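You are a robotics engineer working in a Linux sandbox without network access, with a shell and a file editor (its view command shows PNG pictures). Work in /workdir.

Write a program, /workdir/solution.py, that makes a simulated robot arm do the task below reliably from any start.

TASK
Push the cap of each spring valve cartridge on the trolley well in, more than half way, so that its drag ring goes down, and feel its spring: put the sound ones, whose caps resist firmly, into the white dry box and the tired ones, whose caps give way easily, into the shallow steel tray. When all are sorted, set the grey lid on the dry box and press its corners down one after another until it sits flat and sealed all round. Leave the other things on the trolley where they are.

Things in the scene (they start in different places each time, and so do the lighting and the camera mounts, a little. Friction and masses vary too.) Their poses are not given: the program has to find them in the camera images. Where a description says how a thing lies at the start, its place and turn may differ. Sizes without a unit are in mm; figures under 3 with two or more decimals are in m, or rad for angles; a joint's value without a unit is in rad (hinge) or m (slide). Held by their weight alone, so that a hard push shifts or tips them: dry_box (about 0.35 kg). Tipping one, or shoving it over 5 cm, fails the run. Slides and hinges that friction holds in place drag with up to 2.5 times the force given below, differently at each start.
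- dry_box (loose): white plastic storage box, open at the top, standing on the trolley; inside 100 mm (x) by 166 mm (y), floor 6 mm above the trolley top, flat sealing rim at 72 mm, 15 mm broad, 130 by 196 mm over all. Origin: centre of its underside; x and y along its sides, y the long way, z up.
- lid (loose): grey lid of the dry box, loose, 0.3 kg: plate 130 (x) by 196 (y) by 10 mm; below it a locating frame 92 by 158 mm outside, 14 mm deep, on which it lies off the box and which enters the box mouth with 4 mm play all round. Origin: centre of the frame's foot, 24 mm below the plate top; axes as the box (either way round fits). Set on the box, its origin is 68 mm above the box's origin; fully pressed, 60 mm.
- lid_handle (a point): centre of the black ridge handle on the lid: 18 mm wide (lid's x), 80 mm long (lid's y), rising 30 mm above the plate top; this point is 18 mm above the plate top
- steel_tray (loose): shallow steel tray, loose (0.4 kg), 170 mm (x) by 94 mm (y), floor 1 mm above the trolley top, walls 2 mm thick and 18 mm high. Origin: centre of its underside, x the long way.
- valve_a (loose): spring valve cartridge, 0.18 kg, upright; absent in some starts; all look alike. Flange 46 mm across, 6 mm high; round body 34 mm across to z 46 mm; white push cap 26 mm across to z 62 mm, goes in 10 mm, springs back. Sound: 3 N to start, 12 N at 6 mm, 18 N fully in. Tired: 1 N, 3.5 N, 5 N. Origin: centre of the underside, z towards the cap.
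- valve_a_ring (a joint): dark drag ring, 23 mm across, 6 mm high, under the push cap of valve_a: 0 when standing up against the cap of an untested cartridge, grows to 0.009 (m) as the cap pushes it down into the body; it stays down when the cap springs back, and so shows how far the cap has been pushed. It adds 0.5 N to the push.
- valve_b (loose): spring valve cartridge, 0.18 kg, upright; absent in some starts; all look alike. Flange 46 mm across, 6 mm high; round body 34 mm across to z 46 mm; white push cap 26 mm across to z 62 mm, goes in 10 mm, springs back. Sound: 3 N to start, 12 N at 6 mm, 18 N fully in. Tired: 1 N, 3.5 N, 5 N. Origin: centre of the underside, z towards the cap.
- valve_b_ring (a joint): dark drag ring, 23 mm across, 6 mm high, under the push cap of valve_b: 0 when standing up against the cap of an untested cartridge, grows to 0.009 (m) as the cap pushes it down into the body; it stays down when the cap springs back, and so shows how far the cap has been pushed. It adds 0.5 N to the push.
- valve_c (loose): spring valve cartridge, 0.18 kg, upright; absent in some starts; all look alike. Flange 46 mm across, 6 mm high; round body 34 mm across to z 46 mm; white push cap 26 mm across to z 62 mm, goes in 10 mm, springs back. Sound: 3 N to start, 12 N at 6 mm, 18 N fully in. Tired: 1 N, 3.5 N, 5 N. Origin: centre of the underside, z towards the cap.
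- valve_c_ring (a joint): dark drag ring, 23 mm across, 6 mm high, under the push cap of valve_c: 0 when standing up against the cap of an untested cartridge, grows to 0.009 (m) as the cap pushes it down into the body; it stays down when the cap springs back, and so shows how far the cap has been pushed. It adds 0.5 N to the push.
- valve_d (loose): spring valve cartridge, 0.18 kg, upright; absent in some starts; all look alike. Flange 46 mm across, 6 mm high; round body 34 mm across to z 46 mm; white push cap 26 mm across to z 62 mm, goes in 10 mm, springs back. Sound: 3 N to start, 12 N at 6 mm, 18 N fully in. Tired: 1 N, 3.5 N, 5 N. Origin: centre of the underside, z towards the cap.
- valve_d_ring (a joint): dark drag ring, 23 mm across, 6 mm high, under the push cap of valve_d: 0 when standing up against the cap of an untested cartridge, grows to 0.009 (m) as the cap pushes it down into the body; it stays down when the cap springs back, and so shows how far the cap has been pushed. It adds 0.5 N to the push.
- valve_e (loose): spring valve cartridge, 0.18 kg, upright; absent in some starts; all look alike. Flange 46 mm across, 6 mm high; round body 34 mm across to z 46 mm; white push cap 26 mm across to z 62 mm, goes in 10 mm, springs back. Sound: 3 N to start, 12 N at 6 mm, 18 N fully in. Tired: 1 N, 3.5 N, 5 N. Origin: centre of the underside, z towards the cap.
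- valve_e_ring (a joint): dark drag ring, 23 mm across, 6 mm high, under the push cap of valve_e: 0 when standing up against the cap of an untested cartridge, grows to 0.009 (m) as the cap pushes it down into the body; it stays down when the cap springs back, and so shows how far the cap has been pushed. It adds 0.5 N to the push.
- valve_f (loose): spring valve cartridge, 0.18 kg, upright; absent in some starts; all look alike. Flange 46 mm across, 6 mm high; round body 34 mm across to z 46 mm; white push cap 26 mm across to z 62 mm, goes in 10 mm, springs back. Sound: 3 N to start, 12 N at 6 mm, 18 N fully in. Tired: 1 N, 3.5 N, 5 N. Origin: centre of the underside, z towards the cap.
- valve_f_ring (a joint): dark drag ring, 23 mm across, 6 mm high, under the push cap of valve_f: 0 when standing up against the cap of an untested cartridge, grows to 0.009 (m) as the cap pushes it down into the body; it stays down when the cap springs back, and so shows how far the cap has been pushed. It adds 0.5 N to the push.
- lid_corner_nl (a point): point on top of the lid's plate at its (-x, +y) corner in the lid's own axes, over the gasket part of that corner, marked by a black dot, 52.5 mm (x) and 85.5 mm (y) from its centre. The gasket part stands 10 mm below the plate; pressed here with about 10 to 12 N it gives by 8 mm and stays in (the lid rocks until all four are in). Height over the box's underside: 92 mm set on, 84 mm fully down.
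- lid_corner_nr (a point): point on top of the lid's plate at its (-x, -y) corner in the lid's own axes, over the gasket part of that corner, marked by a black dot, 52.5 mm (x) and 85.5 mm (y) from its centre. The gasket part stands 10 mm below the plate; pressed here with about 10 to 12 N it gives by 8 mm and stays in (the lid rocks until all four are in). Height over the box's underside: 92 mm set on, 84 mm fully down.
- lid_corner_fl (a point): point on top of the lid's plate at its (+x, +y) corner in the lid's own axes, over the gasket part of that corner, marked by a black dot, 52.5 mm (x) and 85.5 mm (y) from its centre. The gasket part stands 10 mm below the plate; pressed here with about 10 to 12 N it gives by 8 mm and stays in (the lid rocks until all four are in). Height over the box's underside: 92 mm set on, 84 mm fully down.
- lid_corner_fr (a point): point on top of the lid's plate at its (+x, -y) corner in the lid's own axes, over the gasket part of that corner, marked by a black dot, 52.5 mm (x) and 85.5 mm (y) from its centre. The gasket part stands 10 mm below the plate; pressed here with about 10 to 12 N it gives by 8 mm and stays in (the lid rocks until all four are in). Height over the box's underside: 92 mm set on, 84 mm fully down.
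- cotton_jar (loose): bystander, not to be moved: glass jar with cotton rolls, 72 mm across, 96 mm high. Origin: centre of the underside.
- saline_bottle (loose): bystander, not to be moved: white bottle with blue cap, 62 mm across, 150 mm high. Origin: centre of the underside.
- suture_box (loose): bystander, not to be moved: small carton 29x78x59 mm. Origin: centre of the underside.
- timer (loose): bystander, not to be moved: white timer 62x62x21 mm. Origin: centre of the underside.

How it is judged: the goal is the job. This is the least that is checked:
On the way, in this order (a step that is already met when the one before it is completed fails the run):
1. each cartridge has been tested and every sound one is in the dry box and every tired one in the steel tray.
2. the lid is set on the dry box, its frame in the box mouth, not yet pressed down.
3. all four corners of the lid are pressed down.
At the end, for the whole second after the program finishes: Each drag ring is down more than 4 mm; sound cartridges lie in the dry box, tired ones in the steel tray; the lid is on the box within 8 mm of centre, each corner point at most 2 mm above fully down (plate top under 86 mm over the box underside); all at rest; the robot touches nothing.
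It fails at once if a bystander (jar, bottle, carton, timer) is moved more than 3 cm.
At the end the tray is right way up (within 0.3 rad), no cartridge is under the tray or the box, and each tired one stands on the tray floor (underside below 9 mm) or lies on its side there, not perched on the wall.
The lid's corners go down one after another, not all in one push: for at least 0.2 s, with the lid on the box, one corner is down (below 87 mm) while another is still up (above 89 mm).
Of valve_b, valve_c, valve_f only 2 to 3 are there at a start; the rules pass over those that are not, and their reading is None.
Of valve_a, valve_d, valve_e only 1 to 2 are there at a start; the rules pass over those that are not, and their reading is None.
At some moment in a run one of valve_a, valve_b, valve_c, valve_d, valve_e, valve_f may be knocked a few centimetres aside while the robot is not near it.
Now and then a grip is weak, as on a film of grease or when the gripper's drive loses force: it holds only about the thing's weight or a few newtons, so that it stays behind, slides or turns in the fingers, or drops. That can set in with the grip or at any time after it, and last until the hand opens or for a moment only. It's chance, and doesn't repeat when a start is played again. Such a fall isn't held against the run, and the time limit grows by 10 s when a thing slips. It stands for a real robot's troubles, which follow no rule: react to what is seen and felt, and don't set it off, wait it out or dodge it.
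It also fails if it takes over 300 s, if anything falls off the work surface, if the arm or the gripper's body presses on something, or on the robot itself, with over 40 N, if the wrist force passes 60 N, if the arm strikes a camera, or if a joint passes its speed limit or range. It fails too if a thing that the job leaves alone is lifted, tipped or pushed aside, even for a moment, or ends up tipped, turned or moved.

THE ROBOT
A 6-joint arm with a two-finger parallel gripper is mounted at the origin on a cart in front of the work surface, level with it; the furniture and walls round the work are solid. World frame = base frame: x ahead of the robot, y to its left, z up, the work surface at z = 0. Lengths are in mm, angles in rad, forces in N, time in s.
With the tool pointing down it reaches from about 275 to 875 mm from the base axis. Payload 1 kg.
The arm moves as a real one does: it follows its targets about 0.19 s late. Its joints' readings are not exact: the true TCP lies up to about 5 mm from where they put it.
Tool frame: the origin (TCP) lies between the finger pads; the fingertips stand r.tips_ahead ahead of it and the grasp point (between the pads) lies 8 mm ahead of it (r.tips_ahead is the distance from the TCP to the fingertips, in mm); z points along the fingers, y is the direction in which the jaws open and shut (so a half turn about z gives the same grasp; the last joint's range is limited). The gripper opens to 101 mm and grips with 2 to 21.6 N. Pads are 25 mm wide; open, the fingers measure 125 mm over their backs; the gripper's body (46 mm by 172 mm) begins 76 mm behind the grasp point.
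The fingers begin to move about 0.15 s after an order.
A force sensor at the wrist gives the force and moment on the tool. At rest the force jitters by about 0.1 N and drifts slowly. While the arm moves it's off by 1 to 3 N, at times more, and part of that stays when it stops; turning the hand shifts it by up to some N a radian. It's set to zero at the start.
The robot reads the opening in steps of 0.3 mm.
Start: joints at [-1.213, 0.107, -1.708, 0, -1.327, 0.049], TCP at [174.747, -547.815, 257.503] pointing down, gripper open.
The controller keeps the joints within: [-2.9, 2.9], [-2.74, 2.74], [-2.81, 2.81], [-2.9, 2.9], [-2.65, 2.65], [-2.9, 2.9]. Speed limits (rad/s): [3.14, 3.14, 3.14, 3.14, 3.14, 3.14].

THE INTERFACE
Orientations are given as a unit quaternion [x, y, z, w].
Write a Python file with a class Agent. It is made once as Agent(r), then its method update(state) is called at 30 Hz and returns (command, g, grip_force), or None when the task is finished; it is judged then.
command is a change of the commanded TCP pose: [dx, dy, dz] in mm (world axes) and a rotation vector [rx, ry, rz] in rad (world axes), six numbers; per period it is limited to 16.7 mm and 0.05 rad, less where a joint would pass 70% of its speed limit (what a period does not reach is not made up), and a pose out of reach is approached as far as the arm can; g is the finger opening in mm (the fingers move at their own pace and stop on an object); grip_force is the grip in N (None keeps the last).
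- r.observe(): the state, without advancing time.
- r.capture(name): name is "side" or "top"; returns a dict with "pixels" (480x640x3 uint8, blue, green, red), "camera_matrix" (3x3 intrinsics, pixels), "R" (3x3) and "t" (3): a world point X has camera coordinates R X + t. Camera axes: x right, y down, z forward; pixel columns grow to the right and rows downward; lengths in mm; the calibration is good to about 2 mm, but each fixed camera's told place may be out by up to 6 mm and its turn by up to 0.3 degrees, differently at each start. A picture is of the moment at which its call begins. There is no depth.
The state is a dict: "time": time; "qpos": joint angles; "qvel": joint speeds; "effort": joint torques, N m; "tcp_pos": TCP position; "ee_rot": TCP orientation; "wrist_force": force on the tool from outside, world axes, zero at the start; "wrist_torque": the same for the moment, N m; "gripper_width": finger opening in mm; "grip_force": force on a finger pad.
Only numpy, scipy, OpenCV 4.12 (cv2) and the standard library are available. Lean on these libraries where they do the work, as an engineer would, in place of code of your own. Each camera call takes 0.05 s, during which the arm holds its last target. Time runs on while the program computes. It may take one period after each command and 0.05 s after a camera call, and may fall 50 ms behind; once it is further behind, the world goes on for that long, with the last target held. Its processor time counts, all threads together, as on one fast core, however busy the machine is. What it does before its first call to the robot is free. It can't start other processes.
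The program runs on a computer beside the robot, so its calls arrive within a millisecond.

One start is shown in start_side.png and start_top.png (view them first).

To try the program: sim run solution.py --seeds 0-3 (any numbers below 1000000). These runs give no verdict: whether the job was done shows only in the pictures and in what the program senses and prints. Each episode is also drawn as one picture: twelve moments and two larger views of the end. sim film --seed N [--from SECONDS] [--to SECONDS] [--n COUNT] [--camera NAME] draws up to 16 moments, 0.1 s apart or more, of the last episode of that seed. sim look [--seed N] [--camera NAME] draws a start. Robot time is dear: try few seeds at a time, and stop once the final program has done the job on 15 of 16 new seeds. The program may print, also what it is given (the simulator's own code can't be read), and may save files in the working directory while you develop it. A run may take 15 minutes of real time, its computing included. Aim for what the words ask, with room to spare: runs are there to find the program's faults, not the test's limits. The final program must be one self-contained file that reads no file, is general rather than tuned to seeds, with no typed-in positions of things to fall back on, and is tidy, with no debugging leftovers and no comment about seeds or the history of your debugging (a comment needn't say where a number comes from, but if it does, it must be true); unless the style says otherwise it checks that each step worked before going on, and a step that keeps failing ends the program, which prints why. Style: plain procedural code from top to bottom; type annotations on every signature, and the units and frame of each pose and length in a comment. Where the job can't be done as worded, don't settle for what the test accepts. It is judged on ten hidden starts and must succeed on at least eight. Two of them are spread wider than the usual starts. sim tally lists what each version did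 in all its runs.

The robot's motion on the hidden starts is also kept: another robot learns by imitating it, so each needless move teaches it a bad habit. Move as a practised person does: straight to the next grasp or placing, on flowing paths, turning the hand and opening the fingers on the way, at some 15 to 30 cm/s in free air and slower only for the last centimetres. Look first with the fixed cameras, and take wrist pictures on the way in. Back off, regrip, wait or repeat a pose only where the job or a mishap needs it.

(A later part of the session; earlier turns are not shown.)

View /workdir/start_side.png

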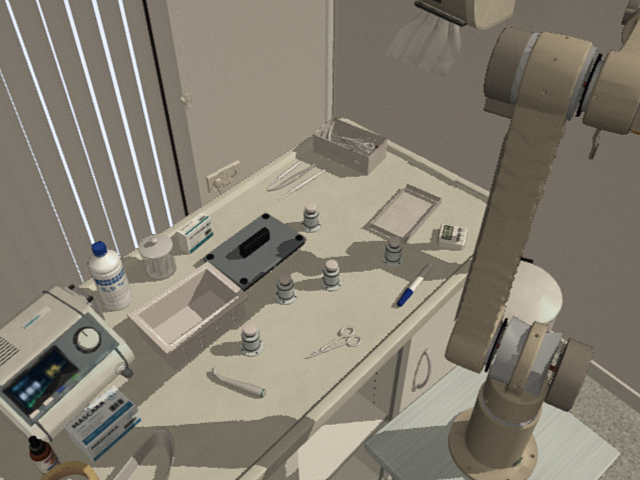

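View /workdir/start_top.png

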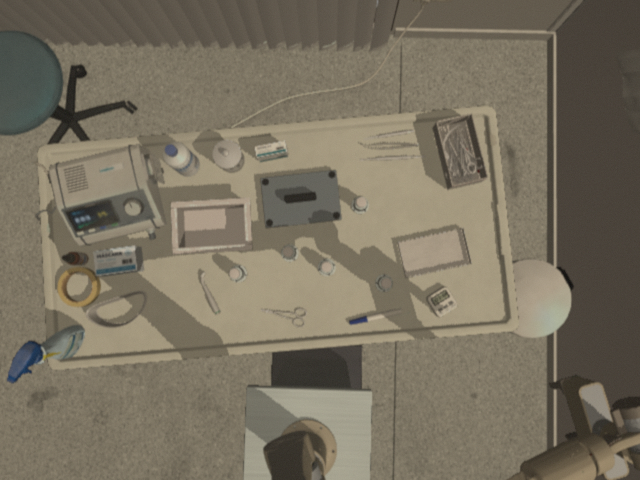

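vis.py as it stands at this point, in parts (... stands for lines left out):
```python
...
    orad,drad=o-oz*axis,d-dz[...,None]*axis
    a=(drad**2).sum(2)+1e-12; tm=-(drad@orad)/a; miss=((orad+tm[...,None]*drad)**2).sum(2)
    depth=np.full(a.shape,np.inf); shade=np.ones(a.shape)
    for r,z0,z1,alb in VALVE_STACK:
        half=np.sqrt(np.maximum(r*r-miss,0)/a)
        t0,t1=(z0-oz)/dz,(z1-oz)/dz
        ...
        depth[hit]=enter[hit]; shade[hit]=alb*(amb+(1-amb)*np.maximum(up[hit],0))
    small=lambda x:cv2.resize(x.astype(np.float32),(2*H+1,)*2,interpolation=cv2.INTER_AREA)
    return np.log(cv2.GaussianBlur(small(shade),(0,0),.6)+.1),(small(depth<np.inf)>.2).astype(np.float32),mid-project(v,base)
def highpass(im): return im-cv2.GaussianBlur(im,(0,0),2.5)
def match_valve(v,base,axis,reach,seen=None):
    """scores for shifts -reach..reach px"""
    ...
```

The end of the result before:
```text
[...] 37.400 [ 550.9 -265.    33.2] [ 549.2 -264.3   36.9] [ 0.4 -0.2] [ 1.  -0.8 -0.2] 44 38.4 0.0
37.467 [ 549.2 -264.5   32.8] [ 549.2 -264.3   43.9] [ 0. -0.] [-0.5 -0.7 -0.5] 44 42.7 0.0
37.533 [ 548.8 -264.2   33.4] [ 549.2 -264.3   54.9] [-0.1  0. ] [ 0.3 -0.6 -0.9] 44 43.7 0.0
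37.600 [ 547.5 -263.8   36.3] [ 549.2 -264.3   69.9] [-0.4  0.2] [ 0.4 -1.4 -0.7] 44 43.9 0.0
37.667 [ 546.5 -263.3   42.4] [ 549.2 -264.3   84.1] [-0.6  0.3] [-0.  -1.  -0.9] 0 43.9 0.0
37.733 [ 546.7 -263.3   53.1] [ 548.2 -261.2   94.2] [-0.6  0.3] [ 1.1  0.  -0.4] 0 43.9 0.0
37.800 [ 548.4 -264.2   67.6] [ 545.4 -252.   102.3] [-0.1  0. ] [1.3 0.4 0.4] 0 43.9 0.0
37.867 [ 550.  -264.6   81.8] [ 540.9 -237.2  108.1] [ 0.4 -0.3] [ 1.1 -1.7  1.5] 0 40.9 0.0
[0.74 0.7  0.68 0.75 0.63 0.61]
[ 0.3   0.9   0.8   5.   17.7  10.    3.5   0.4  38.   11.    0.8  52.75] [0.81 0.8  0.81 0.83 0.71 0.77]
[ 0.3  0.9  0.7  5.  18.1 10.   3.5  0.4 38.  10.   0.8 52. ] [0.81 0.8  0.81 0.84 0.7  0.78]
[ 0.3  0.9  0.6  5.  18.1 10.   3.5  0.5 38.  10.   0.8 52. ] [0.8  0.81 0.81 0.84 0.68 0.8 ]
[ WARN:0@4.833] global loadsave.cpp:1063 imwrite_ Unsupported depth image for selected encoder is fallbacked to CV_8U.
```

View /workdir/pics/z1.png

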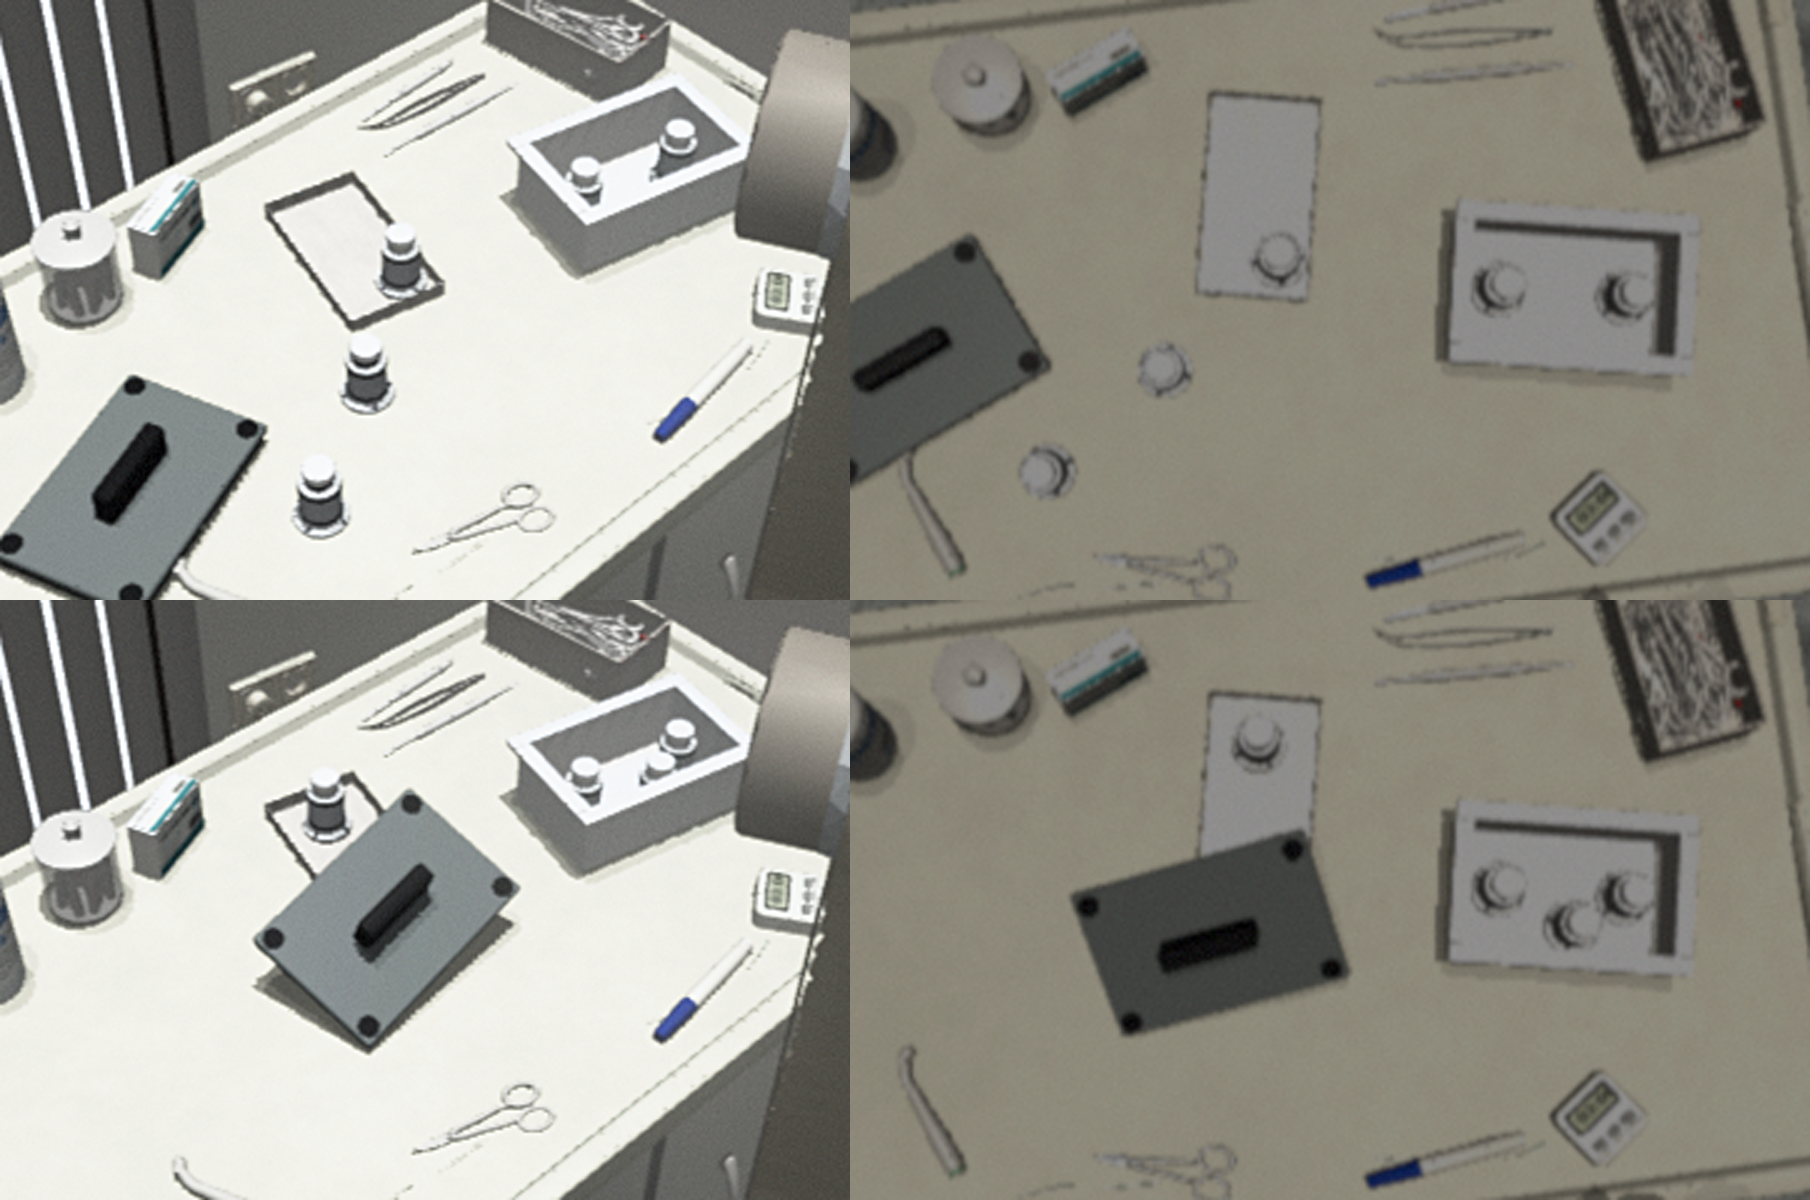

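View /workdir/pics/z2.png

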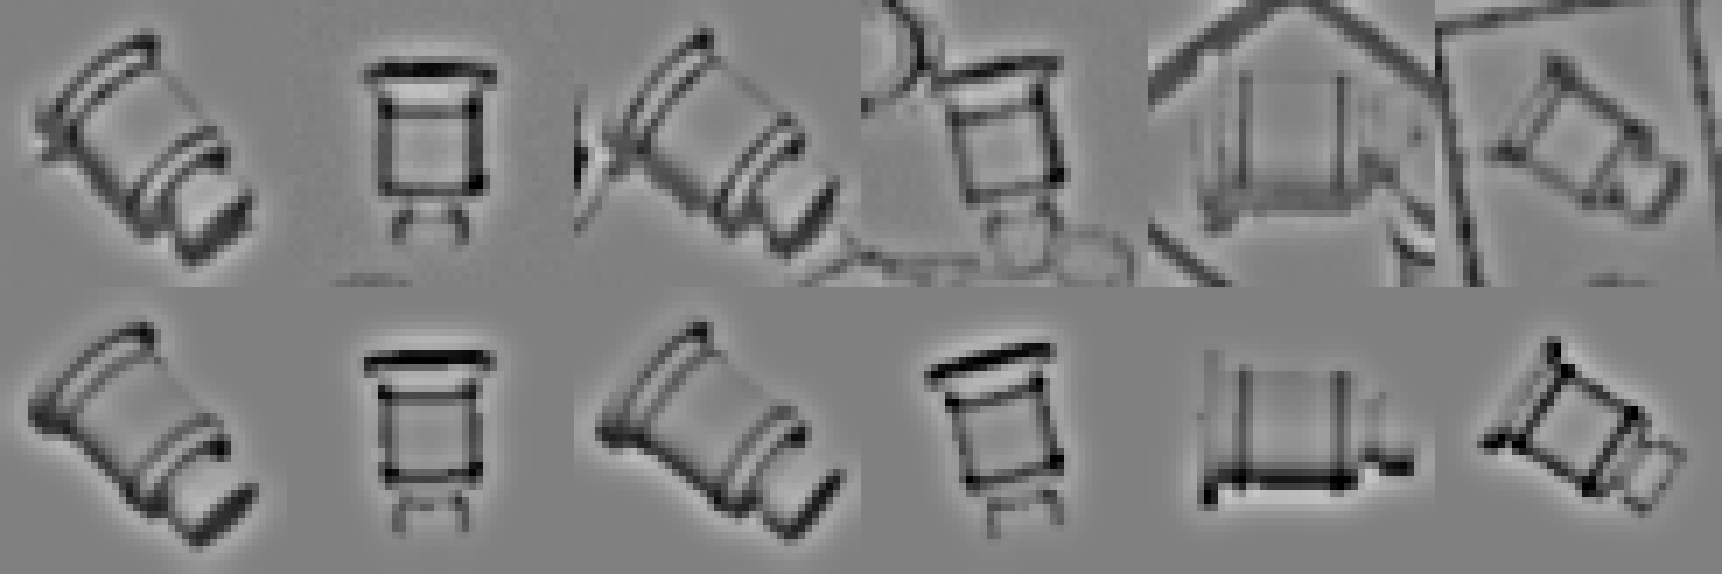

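```bash
cd /workdir; python3 - <<'E'
exec(open('ed.py').read())
span('# Cartridge: (radius','VALVE_MIDDLE =','''# A cartridge's look: (radius, from, to, brightness) of its cylinders, in mm along its axis.
# One that lies on its side has been tested, so its dark ring is out of sight.
STANDING_LOOK = [(23, 0, 5, 0.85), (17, 5, 46, 0.85), (17.3, 10, 13, 0.2), (17.3, 38, 41, 0.2),
                 (11.5, 46, 52, 0.05), (13, 52, 62, 1.0)]
LYING_LOOK = [(23, 0, 5, 0.85), (17, 5, 46, 0.85), (18, 10, 13.5, 0.4), (18, 38, 41.5, 0.4),
              (10, 46, 52, 0.8), (13, 52, 62, 1.0)]
''')
rep("in VALVE_STACK:","in STANDING_LOOK if upright(axis) else LYING_LOOK:")
span("    mask, *looks = ","    return ([highpass","""    lights = ((0.5 + 0.5 * lit, 0.9 + 0.1 * lit) if upright(axis)
              else (np.minimum(0.3 + 0.9 * lit, 1), 0.7 + 0.3 * lit))
    mask, *looks = (cv2.resize(image.astype(np.float32), (41, 41), interpolation=cv2.INTER_AREA)
                    for image in (depth < np.inf, paint * lights[0], paint * lights[1]))
""")
rep('''def highpass(''','''def upright(axis: Array) -> bool:
    """Whether a cartridge with this axis stands on its flange."""
    return axis[2] > 0.97


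def highpass(''')
rep('''def standing(valve: Valve) -> bool:
    """Whether a cartridge is upright."""
    return valve["axis"][2] > 0.97


''','')
s=s.replace('standing(valve)','upright(valve["axis"])').replace("VALVE_MIDDLE if axis[2] > 0.97 else","VALVE_MIDDLE if upright(axis) else")
span('def valve_block','# ---------------------------------------------------------------- seeing the hand','''def valve_block(valve: Valve, radius: float = 23.0) -> dict:
    """The room a cartridge takes: standing, with the radius of its flange or body, or lying."""
    middle, axis = valve["middle"], valve["axis"]
    if upright(axis):
        return block(np.r_[middle[:2], 0], (0, 0), radius, middle[2] + CAP_TOP - VALVE_MIDDLE)
    return block(np.r_[(middle + 4 * axis)[:2], heading_of(axis)], (23, 13), 9, middle[2] + 26)


def valve_shape(axis: Array) -> Array:
    """Points (x, y, 0) round a cartridge seen from above, from its middle."""
    if upright(axis):
        return circle(23, 0)[::2, :3]
    profile = ((-28, 8), (-28, 23), (-20, 23), (0, 18), (20, 17), (36, 13), (36, 0))
    outline = np.array([(along, side * radius, 0) for along, radius in profile for side in (1, -1)])
    return outline @ turn(heading_of(axis)).T


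''')
span('def valve_shape(valve','def choose_place','')
rep('''def obstacles(job: Job, but: Any) -> list:
    """Blocks of all known things but one, which is a cartridge or the lid."""''','''def obstacles(job: Job, but: Any, valve_radius: float = 23.0) -> list:
    """Blocks of all known things but one, which is a cartridge or the lid."""''')
rep("things += [valve_block(valve) for","things += [valve_block(valve, valve_radius) for")
rep('''    things = obstacles(job, but)
    body''','''    things = obstacles(job, but, 17.5)  # the fingers pass over the flanges
    body''')
rep('''    """For each footprint, by how many mm it lacks the wanted gap to things higher than z."""''','''    """For each footprint, a cost for lacking the wanted gap (mm) to things higher than z."""''')
rep('''    return lack

''','''    return lack + 4 * np.maximum(lack - wanted, 0)

''')
span('def inside(','def rest_height','''def inside(job: Job, name: str, points: Array, margin: float = 0.0) -> bool:
    """Whether all points are over the floor of the "box" or "tray", margin mm from its walls."""
    half = BOX_INSIDE if name == "box" else TRAY_INSIDE
    return gap(block(job[name], half, 0, 0), points).max() < -margin


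def is_sorted(job: Job, valve: Valve) -> bool:
    """Whether a cartridge has been tested and rests on the floor of the right container."""
    if valve["sound"] is None or valve["lost"]:
        return False
    if valve["sound"]:
        return inside(job, "box", valve["middle"], 10)
    return (inside(job, "tray", valve["middle"] + valve_shape(valve["axis"]), -5)
            and valve["middle"][2] < TRAY_FLOOR + rest_height(valve["axis"]) + 3)


''')
span('def track_valves','def valve_axis','''def track_valves(job: Job, side: View) -> None:
    """Follow the cartridges that a side picture shows; they may have been knocked or rolled."""
    in_box = side | {"seen": np.zeros_like(side["seen"])}
    mark(in_box, project(side, placed(corners(BOX_INSIDE, BOX_RIM), job["box"])), 1)
    hide_behind_box(side, job["box"])
    told = tips(job, side["state"])
    shift = project(side, to_scene(job, told)) - project(side, told)
    for outline in hand_outlines(side, side["state"]):
        mark(side, outline + shift, 0)
        mark(in_box, outline + shift, 0)
    for valve in job["valves"]:
        if valve is job["held"]:
            continue
        boxed = inside(job, "box", valve["middle"])
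        view, axes = in_box if boxed else side, [valve["axis"]]
        if not upright(valve["axis"]):
            axes += [turn(angle) @ valve["axis"] for angle in (-0.25, 0.25)]
        for reach in (2, 45):   # pixels: where it was, then as far as it may have gone
            hints = [(score, middle, axis) for axis in axes
                     for score, middle in valve_hints(view, valve["middle"], axis, reach)
                     if unclaimed(job, middle, valve) and boxed == inside(job, "box", middle, 15)]
            score, middle, axis = max(hints, key=lambda hint: hint[0], default=(0, None, None))
            if score<.55 or reach>2: print('      track %.1f'%side['state']['time'],reach,valve['middle'],valve['sound'],'%.2f'%score,middle,'MOVED' if score>.55 and np.linalg.norm(middle-valve['middle'])>6 else '')#DBG
            if score > 0.55:
                valve.update(middle=fit_valve(view, middle, axis, 1)[0], axis=axis, lost=False)
                break


''')
rep('''def hide_behind_box(''','''def mark(view: View, outline: Array, seen: int) -> None:
    """Mark the pixels within a convex outline as seen (1) or hidden (0)."""
    cv2.fillConvexPoly(view["seen"], np.rint(outline).astype(int), seen)


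def hide_behind_box(''')
rep('''    cv2.fillConvexPoly(view["seen"], np.rint(silhouette(view, placed(solid, box))).astype(int), 0)''','''    mark(view, silhouette(view, placed(solid, box)), 0)''')
s=s.replace('track_valves(job, side, None)','track_valves(job, side)').replace('track_valves(job, look(job, "side"), None)','track_valves(job, look(job, "side"))').replace('track_valves(job, look(job, "side"), valve)','track_valves(job, look(job, "side"))')
span('''    if inside(job, "box", from_top + top_ray''','    from_side, side_score','''    on_floor = from_top + top_ray * (BOX_FLOOR + rest_height(axis) - from_top[2])
    if inside(job, "box", on_floor + valve_shape(axis), -6):    # the side camera sees little of it
        return top_score, on_floor, axis
''')
rep("if best[0] > 0.62:","if best[0] > 0.65:"); rep("if best[0] > 0.5:","if best[0] > 0.52:")

span('def pick_yaw','def test_valve','''def choose_grip(job: Job, valve: Valve) -> tuple[float, float]:
    """The yaw and opening at which the fingers have room round a cartridge, with little turning."""
    if upright(valve["axis"]):
        turns, openings = np.radians(np.arange(-120, 121, 5)), [PICK_OPENING]
    else:   # it may still be rolling, so wider is better
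        turns = half_wrap(heading_of(valve["axis"]) - job["yaw"]) + np.pi * np.arange(-1, 2)
        openings = [80.0, 66.0, PICK_OPENING, DROP_OPENING]
    yaws = job["yaw"] + turns
    poses = np.c_[np.tile(valve["middle"][:2], (len(yaws), 1)), yaws]
    to_box = abs(half_wrap(yaws - job["box"][2] - np.pi / 2))   # most go into the box
    cost = np.array([hand_cost(job, poses, grip_height(valve), opening, valve) - 0.1 * opening
                     for opening in openings]) + 1.6 * to_box
    row, column = np.unravel_index(cost.argmin(), cost.shape)
    return yaws[column], openings[row]


def head_for_valve(job: Job, valve: Valve) -> tuple[float, float]:
    """Plan the way to just above a cartridge; return the yaw and the opening for gripping it."""
    over = np.r_[valve["middle"][:2], valve_block(valve)["height"] + 14]
    yaw, opening = choose_grip(job, valve)
    clear = travel_height(job, over, yaw, finger_shape(opening), None)
    set_course(job, over, yaw, max(clear, over[2] + 10))
    return yaw, opening


def go_to_valve(job: Job, valve: Valve) -> Steps:
    """Come in over a cartridge, looking at it and at the hand on the way.

    Returns the yaw and the opening for gripping it.
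    """
    yaw, opening = head_for_valve(job, valve)
    yield from drive(job, target_above(job, job["release_above"]))
    job["opening"] = 0.0 if valve["sound"] is None else opening
    yield from drive(job, target_within(job, 15))
    expected, side = valve["middle"], look(job, "side")
    learn_from_hand(job, side)
    track_valves(job, side)     # if the arm hides it, the fingers will tell
    if np.linalg.norm(valve["middle"] - expected) > 8:
        yaw, opening = head_for_valve(job, valve)
        yield from drive(job, target_within(job, 3))
    return yaw, opening


''')
rep('''> cap[2] - 2, 0.6)
    job["opening"] = PICK_OPENING
''','''> cap[2] - 2, 0.6)
''')
rep("def grasp_valve(job: Job, valve: Valve, yaw: float)","def grasp_valve(job: Job, valve: Valve, yaw: float, opening: float)")
rep('''    valve["lost"] = True    # until it has been put down
''','''    job["opening"], valve["lost"] = opening, True   # lost until it has been put down
''')
rep('''        raise Mishap("the fingers missed a cartridge")
''','''        raise Mishap("the fingers missed a cartridge")
    job["held"] = valve
''')
span('def choose_place','# ---------------------------------------------------------------- the lid','''def choose_place(job: Job, valve: Valve, shape: Array) -> tuple[Array, float]:
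    """Where the fingertips put the held cartridge down, and their yaw there."""
    if valve["sound"]:
        pose, floor, wanted = job["box"], BOX_FLOOR, 7.0
        spots = np.array([(x, y, 0) for x in np.linspace(-24, 24, 7) for y in np.linspace(-53, 53, 13)])
        across, along = abs(spots[:, :2]).T
        turns = half_wrap(pose[2] + np.pi / 2 - job["yaw"]) + np.radians(np.arange(-90, 91, 30))
        turn_costs = 2 * abs(half_wrap(job["yaw"] + turns - pose[2] - np.pi / 2))
    else:
        pose, floor, wanted = job["tray"], TRAY_FLOOR, 15.0
        spots = np.array([(x, y, 0) for x in np.linspace(-42, 42, 7) for y in (-7, 0, 7)])
        along, across = abs(spots[:, :2]).T
        turns = np.radians(np.arange(-105, 106, 15))
        turn_costs = np.zeros(len(turns))
    spots = placed(spots, pose)
    # The ends are filled first, which leaves room for the next.
    spot_costs = 0.05 * (across - along) + 0.003 * np.linalg.norm(spots - job["target"], axis=1)
    poses = np.array([[x, y, job["yaw"] + angle] for x, y, _ in spots for angle in turns])
    z = floor + rest_height(valve["axis"]) - (valve["middle"][2] - grip_height(valve))
    cost = (np.add.outer(spot_costs, turn_costs).ravel()
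            + crowding(obstacles(job, valve), footprints(shape, poses), 0, wanted)
            + hand_cost(job, poses, z, DROP_OPENING, valve))
    best = poses[cost.argmin()]
    print('      place',(best[:2]-pose[:2])@turn(pose[2])[:2,:2],'%.2f %.2f cost %.1f'%(best[2]-job['yaw'],half_wrap(best[2]-pose[2]-np.pi/2),cost.min()))#DBG
    return np.r_[best[:2], z], best[2]


def carry_valve(job: Job, valve: Valve) -> Steps:
    """Carry the held cartridge to its container, set it down by feel and let go."""
    axis = turn(-job["held_yaw"]) @ valve["axis"]   # in the hand's x and y
    shape = valve_shape(axis)[:, :2]
    goal, yaw = choose_place(job, valve, shape)
    middle_above_tips = valve["middle"][2] - grip_height(valve)
    hang = rest_height(axis) - middle_above_tips    # of its underside below the fingertips
    # When the opening shrinks it has slid down: it hangs lower, by its cap, or it has fallen.
    for slid, least in ((0.0, 30.0), (SLID_DOWN, 20.0)):
        clear = travel_height(job, goal, yaw, np.vstack([shape, finger_shape(34)]), valve)
        set_course(job, goal - 6 * UP, yaw, clear + hang + slid + 5, 14 + slid, 35 + slid / 2)
        yield from drive(job, lambda: width(job) < least or target_within(job, 3)())
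        if width(job) >= least:
            felt = yield from feel_down(job, goal[2] + 6 + slid, SET_DOWN_FORCE,
                                        lambda felt: width(job) < least)
        if width(job) >= least:
            break
        print('   SLIP %.2f'%job['state']['time'],hand_at(job),width(job),job['state']['grip_force'])#DBG
        if slid or np.linalg.norm(hand_at(job) - valve["middle"]) < 45:
            valve["middle"], job["held"] = np.r_[hand_at(job)[:2], valve["middle"][2]], None
            raise Mishap("a cartridge slipped in the fingers")
    early = felt[-1, 0] - to_arm(job, goal)[2]
    print('      early %.1f'%early)#DBG
    if early > (SLID_DOWN + 5 if upright(axis) else 15):
        raise Mishap("something is in the way where a cartridge is to go")
    valve.update(middle=goal + middle_above_tips * UP, axis=turn(yaw) @ axis)
    job["release_above"], job["opening"] = valve_block(valve)["height"] + 3, DROP_OPENING
    yield from send(job, np.r_[job["target"], job["yaw"]])
    track_valves(job, look(job, "side"))    # while the fingers get going
    yield from open_fingers(job, DROP_OPENING)
    job["held"] = None
    if felt[-1, 1] < SET_DOWN_FORCE or (early > 7 and not valve["sound"]):
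        raise Mishap("a cartridge did not touch down where it should")
    valve["lost"] = False


def next_valve(job: Job) -> Optional[Valve]:
    """The cartridge to deal with next: one already tested, else the nearest; None if all are done."""
    def rank(valve: Valve) -> tuple:
        # The hand must be seen on the first approach, and far to the right the upper arm hides it.
        hidden = not job["touched"] and heading_of(valve["middle"]) < -0.45
        return valve["sound"] is None, hidden, np.linalg.norm(valve["middle"] - job["target"])

    return min((valve for valve in job["valves"] if not is_sorted(job, valve)), key=rank, default=None)


def sort_valves(job: Job) -> Steps:
    """Test each cartridge and put it into the box or the tray."""
    if job["held"]:
        yield from carry_valve(job, job["held"])
    while valve := next_valve(job):
        if valve["sound"] is None and not upright(valve["axis"]):
            raise JobFailed("an untested cartridge has fallen over, so its cap cannot be pushed")
        yaw, opening = yield from go_to_valve(job, valve)
        if valve["sound"] is None:
            yield from test_valve(job, valve, yaw)
        yield from grasp_valve(job, valve, yaw, opening)
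        yield from carry_valve(job, valve)


''')
rep('''    job["held"] = valve
''','''    job["held"], job["held_yaw"] = valve, yaw
''')
rep("touched=False, lid_lost=False","held=None, held_yaw=0.0,    # the cartridge in the fingers, and the yaw it was taken at\n        touched=False, lid_lost=False, sealed=False")
rep('''    if not all(is_sorted(job, valve) for valve in job["valves"]):''','''    if next_valve(job):''')
rep('''        job["lid_lost"] = True
        raise Mishap("the lid is not down all round")
''','''        job["lid_lost"] = True
        raise Mishap("the lid is not down all round")
    job["sealed"] = True
''')
span("            if not lid_seated(job):\n                yield from grasp_lid","            print(\"Done",'''            if not job["sealed"]:
                if not lid_seated(job):
                    yield from grasp_lid(job)
                    yield from place_lid(job)
                yield from seal_lid(job)
            else:
                yield from step_back(job)
            track_valves(job, look(job, "side"))
            if next_valve(job):
                raise Mishap("a cartridge has been knocked out of its place")
''')
rep('''        if valve is job["held"]:
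            continue
        boxed = inside(job, "box", valve["middle"])
''','''        boxed = inside(job, "box", valve["middle"])
        if valve is job["held"] or (boxed and job["sealed"]):
            continue
''')
rep('''        if is_sorted(job, valve) and gap(lid, valve["middle"]) < 25:
            continue    # under the lid''','''        if valve is job["held"] or (is_sorted(job, valve) and gap(lid, valve["middle"]) < 25):
            continue    # in the fingers or under the lid''')
rep('''for valve in job["valves"] if valve["lost"]]''','''for valve in job["valves"] if valve["lost"] and valve is not job["held"]]''')
span('def recover','# ---------------------------------------------------------------- the job','''def step_back(job: Job) -> Steps:
    """Rise clear of what is under the hand."""
    at = hand_at(job)
    below = [thing["height"] for thing in obstacles(job, None) if gap(thing, at) < 30]
    rise_to(job, max(at[2], max(below + [CAP_TOP]) + 35))
    yield from drive(job, never)
    yield from settle(job, 4)
    job["release_above"] = 0.0


def recover(job: Job) -> Steps:
    """Let go, rise, and find what was lost: from here if a glance shows it, else by a survey."""
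    if job["opening"] == 0 and not job["held"]:
        if width(job) > 12:
            yield from open_fingers(job, DROP_OPENING)
        job["opening"] = DROP_OPENING
    yield from step_back(job)
    if job["lid_lost"]:
        job["lid_lost"] = not see_lid(job, 5)
    elif not job["held"]:
        track_valves(job, look(job, "side"))
    if job["lid_lost"] or any(valve["lost"] for valve in job["valves"]):
        yield from survey(job)


''')
rep("max(clear, OUT_OF_SIGHT[2] - 25))","max(clear + CAP_TOP, OUT_OF_SIGHT[2] - 25))")
save()
s=open('dev.py').read()
s=s.replace("        j=s.a.job\n","""        j=s.a.job
        weak=j.get('opening')==0 and 12<st['gripper_width']<36 and st['grip_force']<12 and s.log and abs(s.log[-1][0]['gripper_width']-st['gripper_width'])<.4
        if weak and not getattr(s,'weak',0): print('   WEAK %.2f'%st['time'],st['grip_force'])
        s.weak=weak
""")
open('dev.py','w').write(s)
E
echo '{"1":0.45,"3":0.55,"5":0.5}' > plan.json
sim run devdrop.py --seeds 8-11 2>&1 | grep -v '^ *v ' > out.txt; grep -v -e felt -e ' hand \[' -e learn -e CORNER -e closed out.txt
```

```text
seed 8: ran (71.17 s, 1.82 s of it while the program computed)
  peaks (forces smoothed over 0.04 s; joint_speed as a share of its limit): {'wrist_N': 27.27, 'joint_speed': 0.23}
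  printed:
    box 0.6064166393551026 tray 0.722440587028325
       TEST False 4.8 3.7 9.0
          place [-42.   0.] 0.00 -0.03 cost -0.9
    *** DROP 6.52 [446.92 -72.59 148.49]
       SLIP 6.98 [472.43  48.77 128.69] 29.464000000000002 0.0
       SLIP 7.08 [478.66  75.93 128.75] 15.747999999999998 0.0
    At 7.1 s a cartridge slipped in the fingers.
          track 7.5 2 [478.66  75.93  26.  ] False 0.00 None 
          track 7.5 45 [478.66  75.93  26.  ] False 0.80 [462.37  -4.06  26.  ] MOVED
          place [-42.   0.] 0.00 -0.03 cost -1.5
          early 2.1
       TEST True 10.3 6.9 6.7
          place [-0. 53.] -0.05 -0.00 cost -2.1
    *** DROP 15.92 [540.11  69.66 154.33]
       SLIP 16.38 [636.93  15.14 114.64] 29.464000000000002 0.0
       SLIP 16.48 [640.75  13.15  99.84] 15.747999999999998 0.0
    At 16.5 s a cartridge slipped in the fingers.
          track 17.3 2 [640.75  13.15  26.  ] True 0.00 None 
          track 17.3 45 [640.75  13.15  26.  ] True 0.43 [ 634.03 -107.78   26.  ] 
          search lid 8 (array([ 552.36, -301.31,   23.89]), array([0., 0., 1.]))
          recheck [514.21 -59.46  26.  ] [514.12 -58.94  26.  ] 0.8110737800598145
          recheck [640.75  13.15  26.  ] [631.11   5.43  32.  ] 0.49555444717407227
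          recheck [416.22  89.24  26.  ] [416.45  88.94  26.  ] 0.8203728199005127
          recheck [506.82 191.29  27.  ] [517.86 180.11  26.  ] -0.9372163082090427
          recheck [ 477.71 -150.82   26.  ] [ 477.44 -150.65   26.  ] 0.8204834759235382
          cand 0.8828381299972534 [639.13  -2.44  26.  ] [ 0.69 -0.7  -0.15]
          cand 0.4087229520082474 [479.85 151.84  26.  ] [0. 0. 1.]
          cand 0.3937795013189316 [754.85  93.21  40.04] [0. 0. 1.]
          cand 0.7997980713844299 [510.69 212.13  26.  ] [0. 0. 1.]
          cand 0.4935148442499874 [612.63 -48.42  20.  ] [ 0.99  0.   -0.15]
          cand 0.4087229520082474 [479.85 151.84  26.  ] [0. 0. 1.]
       TEST True 10.9 7.4 6.8
          place [  0. -53.] 0.00 -0.00 cost -2.1
          early 4.0
       TEST False 5.3 4.3 9.0
          place [42. -0.] 0.00 -0.07 cost -1.3
    *** DROP 31.75 [538.54  26.31 158.49]
       SLIP 32.22 [571.67 145.6  136.71] 29.464000000000002 0.0
       SLIP 32.32 [579.25 171.68 132.28] 15.747999999999998 0.0
    At 32.3 s a cartridge slipped in the fingers.
          track 32.7 2 [579.25 171.68  26.  ] False 0.00 None 
          track 32.7 45 [579.25 171.68  26.  ] False 0.80 [556.51  95.96  26.  ] MOVED
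          place [42. -0.] 0.00 -0.07 cost -1.8
          early 2.0
       TEST False 4.0 3.2 9.0
          place [-42.   0.] 0.00 -0.07 cost -2.0
          early -0.4
          track 41.8 2 [638.01  -1.33  26.  ] True 0.40 [637.71  -6.7   26.  ] 
          track 41.8 45 [638.01  -1.33  26.  ] True 0.49 [656.58  -3.83  26.  ] 
       TEST True 11.3 7.8 6.8
          place [  0. -53.] 0.00 -0.00 cost 20.4
          early 58.7
    At 46.6 s something is in the way where a cartridge is to go.
          search lid 8 (array([ 552.33, -301.3 ,   23.9 ]), array([0., 0., 1.]))
          recheck [588.44 202.27  27.  ] [588.33 202.55  26.  ] 0.8472405076026917
          recheck [638.01  -1.33  26.  ] [638.51  -3.25  26.  ] 0.8432290554046631
          recheck [504.1  190.74  27.  ] [503.72 191.39  26.  ] 0.8377728164196014
          recheck [653.67 -95.91  32.  ] [653.64 -95.57  32.  ] 0.8581064343452454
          place [  0. -53.] 0.00 -0.00 cost 19.7
          early 55.1
    At 52.5 s something is in the way where a cartridge is to go.
          search lid 8 (array([ 552.39, -301.32,   23.84]), array([0., 0., 1.]))
          recheck [588.33 202.55  26.  ] [588.24 202.64  26.  ] 0.8212506771087646
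          recheck [638.51  -3.25  26.  ] [638.84  -3.    26.  ] 0.8887587189674377
          recheck [503.72 191.39  26.  ] [503.47 191.55  26.  ] 0.8374379575252533
          recheck [653.64 -95.57  32.  ] [653.68 -95.58  32.  ] 0.8637629151344299
          place [  0. -53.] 0.00 -0.00 cost 19.9
          early 54.2
    At 58.3 s something is in the way where a cartridge is to go.
          search lid 8 (array([ 552.35, -301.32,   23.87]), array([0., 0., 1.]))
          recheck [588.24 202.64  26.  ] [588.2  202.67  26.  ] 0.8226057887077332
          recheck [638.84  -3.    26.  ] [638.99  -2.87  26.  ] 0.89812171459198
          recheck [503.47 191.55  26.  ] [503.35 191.63  26.  ] 0.8462287485599518
          recheck [653.68 -95.58  32.  ] [653.7  -95.58  32.  ] 0.8674368262290955
          place [  0. -53.] 0.00 -0.00 cost 20.0
          early 53.4
    At 64.1 s something is in the way where a cartridge is to go.
          search lid 8 (array([ 552.37, -301.33,   23.86]), array([0., 0., 1.]))
          recheck [588.2  202.67  26.  ] [588.18 202.7   26.  ] 0.8208511173725128
          recheck [638.99  -2.87  26.  ] [639.05  -2.78  26.  ] 0.8995453715324402
          recheck [503.35 191.63  26.  ] [503.35 191.69  26.  ] 0.8457668125629425
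          recheck [653.7  -95.58  32.  ] [653.8  -95.68  32.  ] 0.8654970526695251
          place [  0. -53.] 0.00 -0.00 cost 20.7
          early 52.7
    At 69.9 s something is in the way where a cartridge is to go.
    Stopped: 5 times something is in the way where a cartridge is to go.
    LOG fb703
seed 9: ran (30.1 s, 1.38 s of it while the program computed)
  peaks (forces smoothed over 0.04 s; joint_speed as a share of its limit): {'wrist_N': 32.02, 'joint_speed': 0.45}
  printed:
    box 0.6475020806423315 tray 0.6915959886762245
       TEST False 4.9 3.9 9.0
          place [-42.  -0.] 0.00 -1.10 cost -1.4
    *** DROP 6.62 [482.03 -98.15 144.52]
       SLIP 7.09 [610.31 -87.66 124.09] 29.464000000000002 0.0
       SLIP 7.19 [636.83 -86.13 118.34] 15.747999999999998 0.0
    At 7.2 s a cartridge slipped in the fingers.
          track 7.6 2 [636.83 -86.13  26.  ] False 0.00 None 
          track 7.6 45 [636.83 -86.13  26.  ] False 0.67 [559.6  -91.41  26.  ] MOVED
          track 8.2 2 [ 674.7  -166.95   26.  ] None 0.44 [ 674.7  -166.95   26.  ] 
          track 8.2 45 [ 674.7  -166.95   26.  ] None 0.47 [ 678.55 -297.4    26.  ] 
          place [-42.  -0.] 0.00 1.52 cost -1.8
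          early 2.4
       TEST False 5.0 4.0 9.0
          place [42.  0.] 0.00 -1.18 cost -1.6
    *** DROP 15.82 [ 681.35 -124.28  145.85]
       SLIP 16.29 [694.41  -9.11 110.06] 29.464000000000002 0.0
       SLIP 16.39 [693.42  -6.48  93.24] 15.747999999999998 0.0
    At 16.4 s a cartridge slipped in the fingers.
          track 17.2 2 [693.42  -6.48  26.  ] False 0.00 None 
          track 17.2 45 [693.42  -6.48  26.  ] False 0.31 [ 787.51 -124.1    26.  ] 
          track 17.2 2 [ 467.18 -236.1    26.  ] None 0.53 [ 467.18 -236.1    26.  ] 
          track 17.2 45 [ 467.18 -236.1    26.  ] None 0.53 [ 467.18 -236.1    26.  ] 
          search lid 8 (array([551.52, 225.98,  23.78]), array([ 0., -0.,  1.]))
          recheck [ 516.54 -115.4    26.  ] [ 516.34 -115.45   26.  ] 0.7810675203800201
          recheck [666.68 -85.43  27.  ] [666.06 -84.59  26.  ] 0.6361655592918396
          recheck [693.42  -6.48  26.  ] [678.84 -18.31  53.55] -0.30494034336228426
          recheck [542.03  94.8   26.  ] [541.95  94.94  26.  ] 0.7673044800758362
          recheck [ 467.18 -236.1    26.  ] [ 466.98 -236.31   26.  ] 0.7773036658763885
          cand 0.5075589269399643 [664.58  19.82  20.  ] [-0.3  -0.91 -0.3 ]
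          cand 0.39365817606449127 [741.7   75.9   43.19] [0. 0. 1.]
          cand 0.7254802882671356 [649.34 -42.48  27.91] [-0.96  0.15  0.22]
          track 22.8 2 [666.06 -84.59  26.  ] False 0.45 [668.82 -86.5   26.  ] 
          track 22.8 45 [666.06 -84.59  26.  ] False 0.45 [668.82 -86.5   26.  ] 
    At 23.5 s the open fingers ran into something.
    At 24.8 s the open fingers ran into something.
    At 26.1 s the open fingers ran into something.
    At 27.5 s the open fingers ran into something.
    At 28.8 s the open fingers ran into something.
    Stopped: 5 times the open fingers ran into something.
    LOG 6f6fd
seed 10: ran (47.63 s, 1.23 s of it while the program computed)
  peaks (forces smoothed over 0.04 s; joint_speed as a share of its limit): {'wrist_N': 17.74, 'joint_speed': 0.29}
  printed:
    box 0.6398293303444795 tray 0.6188449418104743
       TEST True 10.6 7.4 7.0
          place [  0. -53.] -0.07 0.00 cost -1.8
    *** DROP 6.66 [ 454.82 -110.85  156.16]
       SLIP 7.12 [ 541.51 -199.32  135.68] 29.464000000000002 0.0
       SLIP 7.22 [ 561.   -219.41  132.62] 15.747999999999998 0.0
    At 7.2 s a cartridge slipped in the fingers.
          track 7.6 2 [ 561.   -219.41   26.  ] True 0.00 None 
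          track 7.6 45 [ 561.   -219.41   26.  ] True 0.68 [ 506.93 -163.9    26.  ] MOVED
          track 8.1 2 [ 506.95 -164.36   26.  ] True 0.54 [ 506.95 -164.36   26.  ] 
          track 8.1 45 [ 506.95 -164.36   26.  ] True 0.54 [ 506.95 -164.36   26.  ] 
          place [  0. -53.] -0.00 0.00 cost -2.3
          early 1.1
       TEST False 4.9 4.1 9.0
          place [-42.  -0.] 0.00 1.39 cost -1.6
    *** DROP 15.79 [ 636.96 -122.32  104.84]
       SLIP 16.26 [643.97 -10.48  70.42] 29.464000000000002 0.0
       SLIP 16.36 [641.78  -7.93  53.11] 15.747999999999998 0.0
    At 16.4 s a cartridge slipped in the fingers.
          track 17.3 2 [641.78  -7.93  26.  ] False 0.00 None 
          track 17.3 45 [641.78  -7.93  26.  ] False 0.31 [587.61  24.52  26.  ] 
          search lid 8 (array([530.3 , 254.59,  24.05]), array([0., 0., 1.]))
          recheck [641.78  -7.93  26.  ] [630.55   3.81  26.  ] -0.9934509378403553
          recheck [460.22  95.3   26.  ] [460.18  95.72  26.  ] 0.7247699499130249
          recheck [ 592.44 -251.78   32.  ] [ 592.06 -252.74   32.  ] 0.7192360162734985
          cand 0.7387259006500244 [667.14   9.62  20.  ] [ 0.07  0.99 -0.15]
          cand 0.27505115419626236 [610.54 -37.63  26.  ] [0. 0. 1.]
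          cand 0.18603557587116176 [735.76 153.3   49.49] [0. 0. 1.]
       TEST True 11.0 7.9 6.9
          place [-0. 53.] 0.00 0.00 cost -1.3
          early 0.8
          track 28.6 2 [ 592.53 -252.06   32.  ] True 0.32 [ 592.53 -252.06   32.  ] 
          track 28.6 45 [ 592.53 -252.06   32.  ] True 0.46 [ 578.94 -246.51   32.  ] 
       HELD 6 [ 0.3 -0.4 -8. ] [0.4 0. ] 0.004
       LID 6 [ 0.3 -0.5] -0.001 [91.5 91.9 91.3 90.9]
       LID 6 [-0.2  0.1] -0.011 [83.6 83.8 82.3 82.1]
    Done: the cartridges are sorted and the lid is sealed.
    LOG 2f76a
seed 11: ran (54.1 s, 2.05 s of it while the program computed)
  peaks (forces smoothed over 0.04 s; joint_speed as a share of its limit): {'wrist_N': 40.74, 'joint_speed': 0.57}
  printed:
    box 0.6627127965118569 tray 0.649715727609665
       TEST False 5.1 3.5 9.0
          place [-42.   0.] 0.00 0.96 cost -1.1
    *** DROP 6.57 [451.33   1.35 110.93]
       SLIP 7.03 [482.44 126.41  90.98] 29.464000000000002 0.0
       SLIP 7.13 [489.83 153.38  90.79] 15.747999999999998 0.0
    At 7.1 s a cartridge slipped in the fingers.
          track 7.5 2 [489.83 153.38  26.  ] False 0.00 None 
          track 7.5 45 [489.83 153.38  26.  ] False 0.51 [467.52  70.75  26.  ] 
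          search lid 8 (array([ 539.11, -214.76,   24.21]), array([-0., -0.,  1.]))
          recheck [400.96 149.37  26.  ] [400.58 149.65  26.  ] 0.7955257296562195
          recheck [512.61 -31.76  26.  ] [513.49 -31.49  26.  ] 0.6977405846118927
          recheck [489.83 153.38  26.  ] [494.53 158.61  26.  ] -0.1131989082898815
          recheck [ 675.06 -209.22   26.  ] [ 675.35 -209.29   26.  ] 0.7232643365859985
          cand 0.7577572166919708 [467.93  71.7   26.  ] [0. 0. 1.]
          cand 0.5023128092288971 [606.38  50.63  44.85] [ 0.08  0.99 -0.15]
          cand 0.11557236564340978 [420.74 337.39  51.79] [0. 0. 1.]
          track 12.8 2 [ 675.35 -209.29   26.  ] None 0.52 [ 675.35 -209.29   26.  ] 
          track 12.8 45 [ 675.35 -209.29   26.  ] None 0.52 [ 675.35 -209.29   26.  ] 
          place [-42.   0.] 0.00 0.96 cost -1.6
          early 2.4
          track 16.9 2 [ 675.04 -209.19   26.  ] None 0.00 None 
          track 16.9 45 [ 675.04 -209.19   26.  ] None 0.48 [ 668.89 -147.79   26.  ] 
       TEST True 10.9 7.4 6.8
          place [  0. -53.] -0.01 0.00 cost -1.9
    *** DROP 20.51 [482.78 111.5  156.95]
       SLIP 20.98 [599.05  52.6  130.7 ] 29.464000000000002 0.0
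       SLIP 21.07 [617.79  42.75 121.72] 15.747999999999998 0.0
    At 21.1 s a cartridge slipped in the fingers.
          track 21.7 2 [617.79  42.75  26.  ] True 0.41 [622.91  44.69  26.  ] 
          track 21.7 45 [617.79  42.75  26.  ] True 0.49 [621.56  48.16  26.  ] 
          search lid 8 (array([ 539.08, -214.84,   24.18]), array([ 0., -0.,  1.]))
          moved box [ 2.81 -0.29 -0.04]
          recheck [617.79  42.75  26.  ] [611.05  37.8   32.  ] 0.425794392824173
          recheck [512.54 -31.75  26.  ] [513.51 -31.51  26.  ] 0.6932823956012726
          recheck [514.91 238.12  27.  ] [513.99 238.39  26.  ] 0.7387501299381256
          recheck [ 675.03 -209.22   26.  ] [ 675.35 -209.29   26.  ] 0.7243069112300873
          cand 0.7357867360115051 [557.87  73.24  26.  ] [0. 0. 1.]
          cand 0.41078796434927695 [ 808.31 -207.71   43.63] [-0.98 -0.09 -0.15]
          cand 0.4817828450817014 [811.3   16.47  58.26] [-0. -1.  0.]
          track 27.2 2 [513.99 238.39  26.  ] False 0.00 None 
          track 27.2 45 [513.99 238.39  26.  ] False 0.64 [535.31 242.35  26.  ] MOVED
          track 27.2 2 [ 675.35 -209.29   26.  ] None 0.35 [ 675.35 -209.29   26.  ] 
          track 27.2 45 [ 675.35 -209.29   26.  ] None 0.36 [ 593.67 -129.47   26.  ] 
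          place [ -0. -53.] -1.52 0.00 cost -0.1
          early 43.4
    At 30.7 s something is in the way where a cartridge is to go.
          search lid 8 (array([ 539.03, -214.77,   24.27]), array([ 0., -0.,  1.]))
          moved box [-11.95  -8.31  -0.01]
          recheck [512.77 -31.61  26.  ] [512.64 -31.34  26.  ] 0.749656081199646
          recheck [535.26 242.93  26.  ] [533.61 243.8   26.  ] 0.6641027331352234
          recheck [ 675.35 -209.29   26.  ] [ 675.33 -209.22   26.  ] 0.7221651673316956
          place [-0. 53.] -0.01 0.00 cost -1.1
          early 66.7
    At 36.5 s something is in the way where a cartridge is to go.
          search lid 8 (array([ 539.08, -214.79,   24.21]), array([ 0., -0.,  1.]))
          recheck [512.64 -31.34  26.  ] [512.61 -31.28  26.  ] 0.7529766857624054
          recheck [533.61 243.8   26.  ] [533.49 243.75  26.  ] 0.6892828345298767
          recheck [ 675.33 -209.22   26.  ] [ 675.32 -209.22   26.  ] 0.721168041229248
          place [-0. 53.] 0.00 0.00 cost -1.1
          early 65.5
    At 41.9 s something is in the way where a cartridge is to go.
          search lid 8 (array([ 539.06, -214.76,   24.26]), array([ 0., -0.,  1.]))
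          moved box [18.46 -3.01 -0.17]
          recheck [512.61 -31.28  26.  ] [512.56 -31.3   26.  ] 0.7420947849750519
          recheck [533.49 243.75  26.  ] [533.49 243.75  26.  ] 0.6901525557041168
          recheck [ 675.32 -209.22   26.  ] [ 675.36 -209.24   26.  ] 0.7241475880146027
          place [-0. 53.] -0.17 0.00 cost -0.8
          early 62.0
    At 47.4 s something is in the way where a cartridge is to go.
          search lid 8 (array([ 539.09, -214.82,   24.22]), array([ 0., -0.,  1.]))
          moved box [-7.91  3.12 -0.09]
          recheck [512.56 -31.3   26.  ] [512.53 -31.29  26.  ] 0.7536108195781708
          recheck [533.49 243.75  26.  ] [533.44 243.75  26.  ] 0.6925263702869415
          recheck [ 675.36 -209.24   26.  ] [ 675.36 -209.22   26.  ] 0.7219913899898529
          place [-0. 53.] -0.09 0.00 cost -1.0
          early 62.7
    At 52.8 s something is in the way where a cartridge is to go.
    Stopped: 5 times something is in the way where a cartridge is to go.
    LOG 765c2
seed 8 drawn, picture: /workdir/pics/film_28_8.png
seed 9 drawn, picture: /workdir/pics/film_28_9.png
seed 10 drawn, picture: /workdir/pics/film_28_10.png
seed 11 drawn, picture: /workdir/pics/film_28_11.png
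4 run
```

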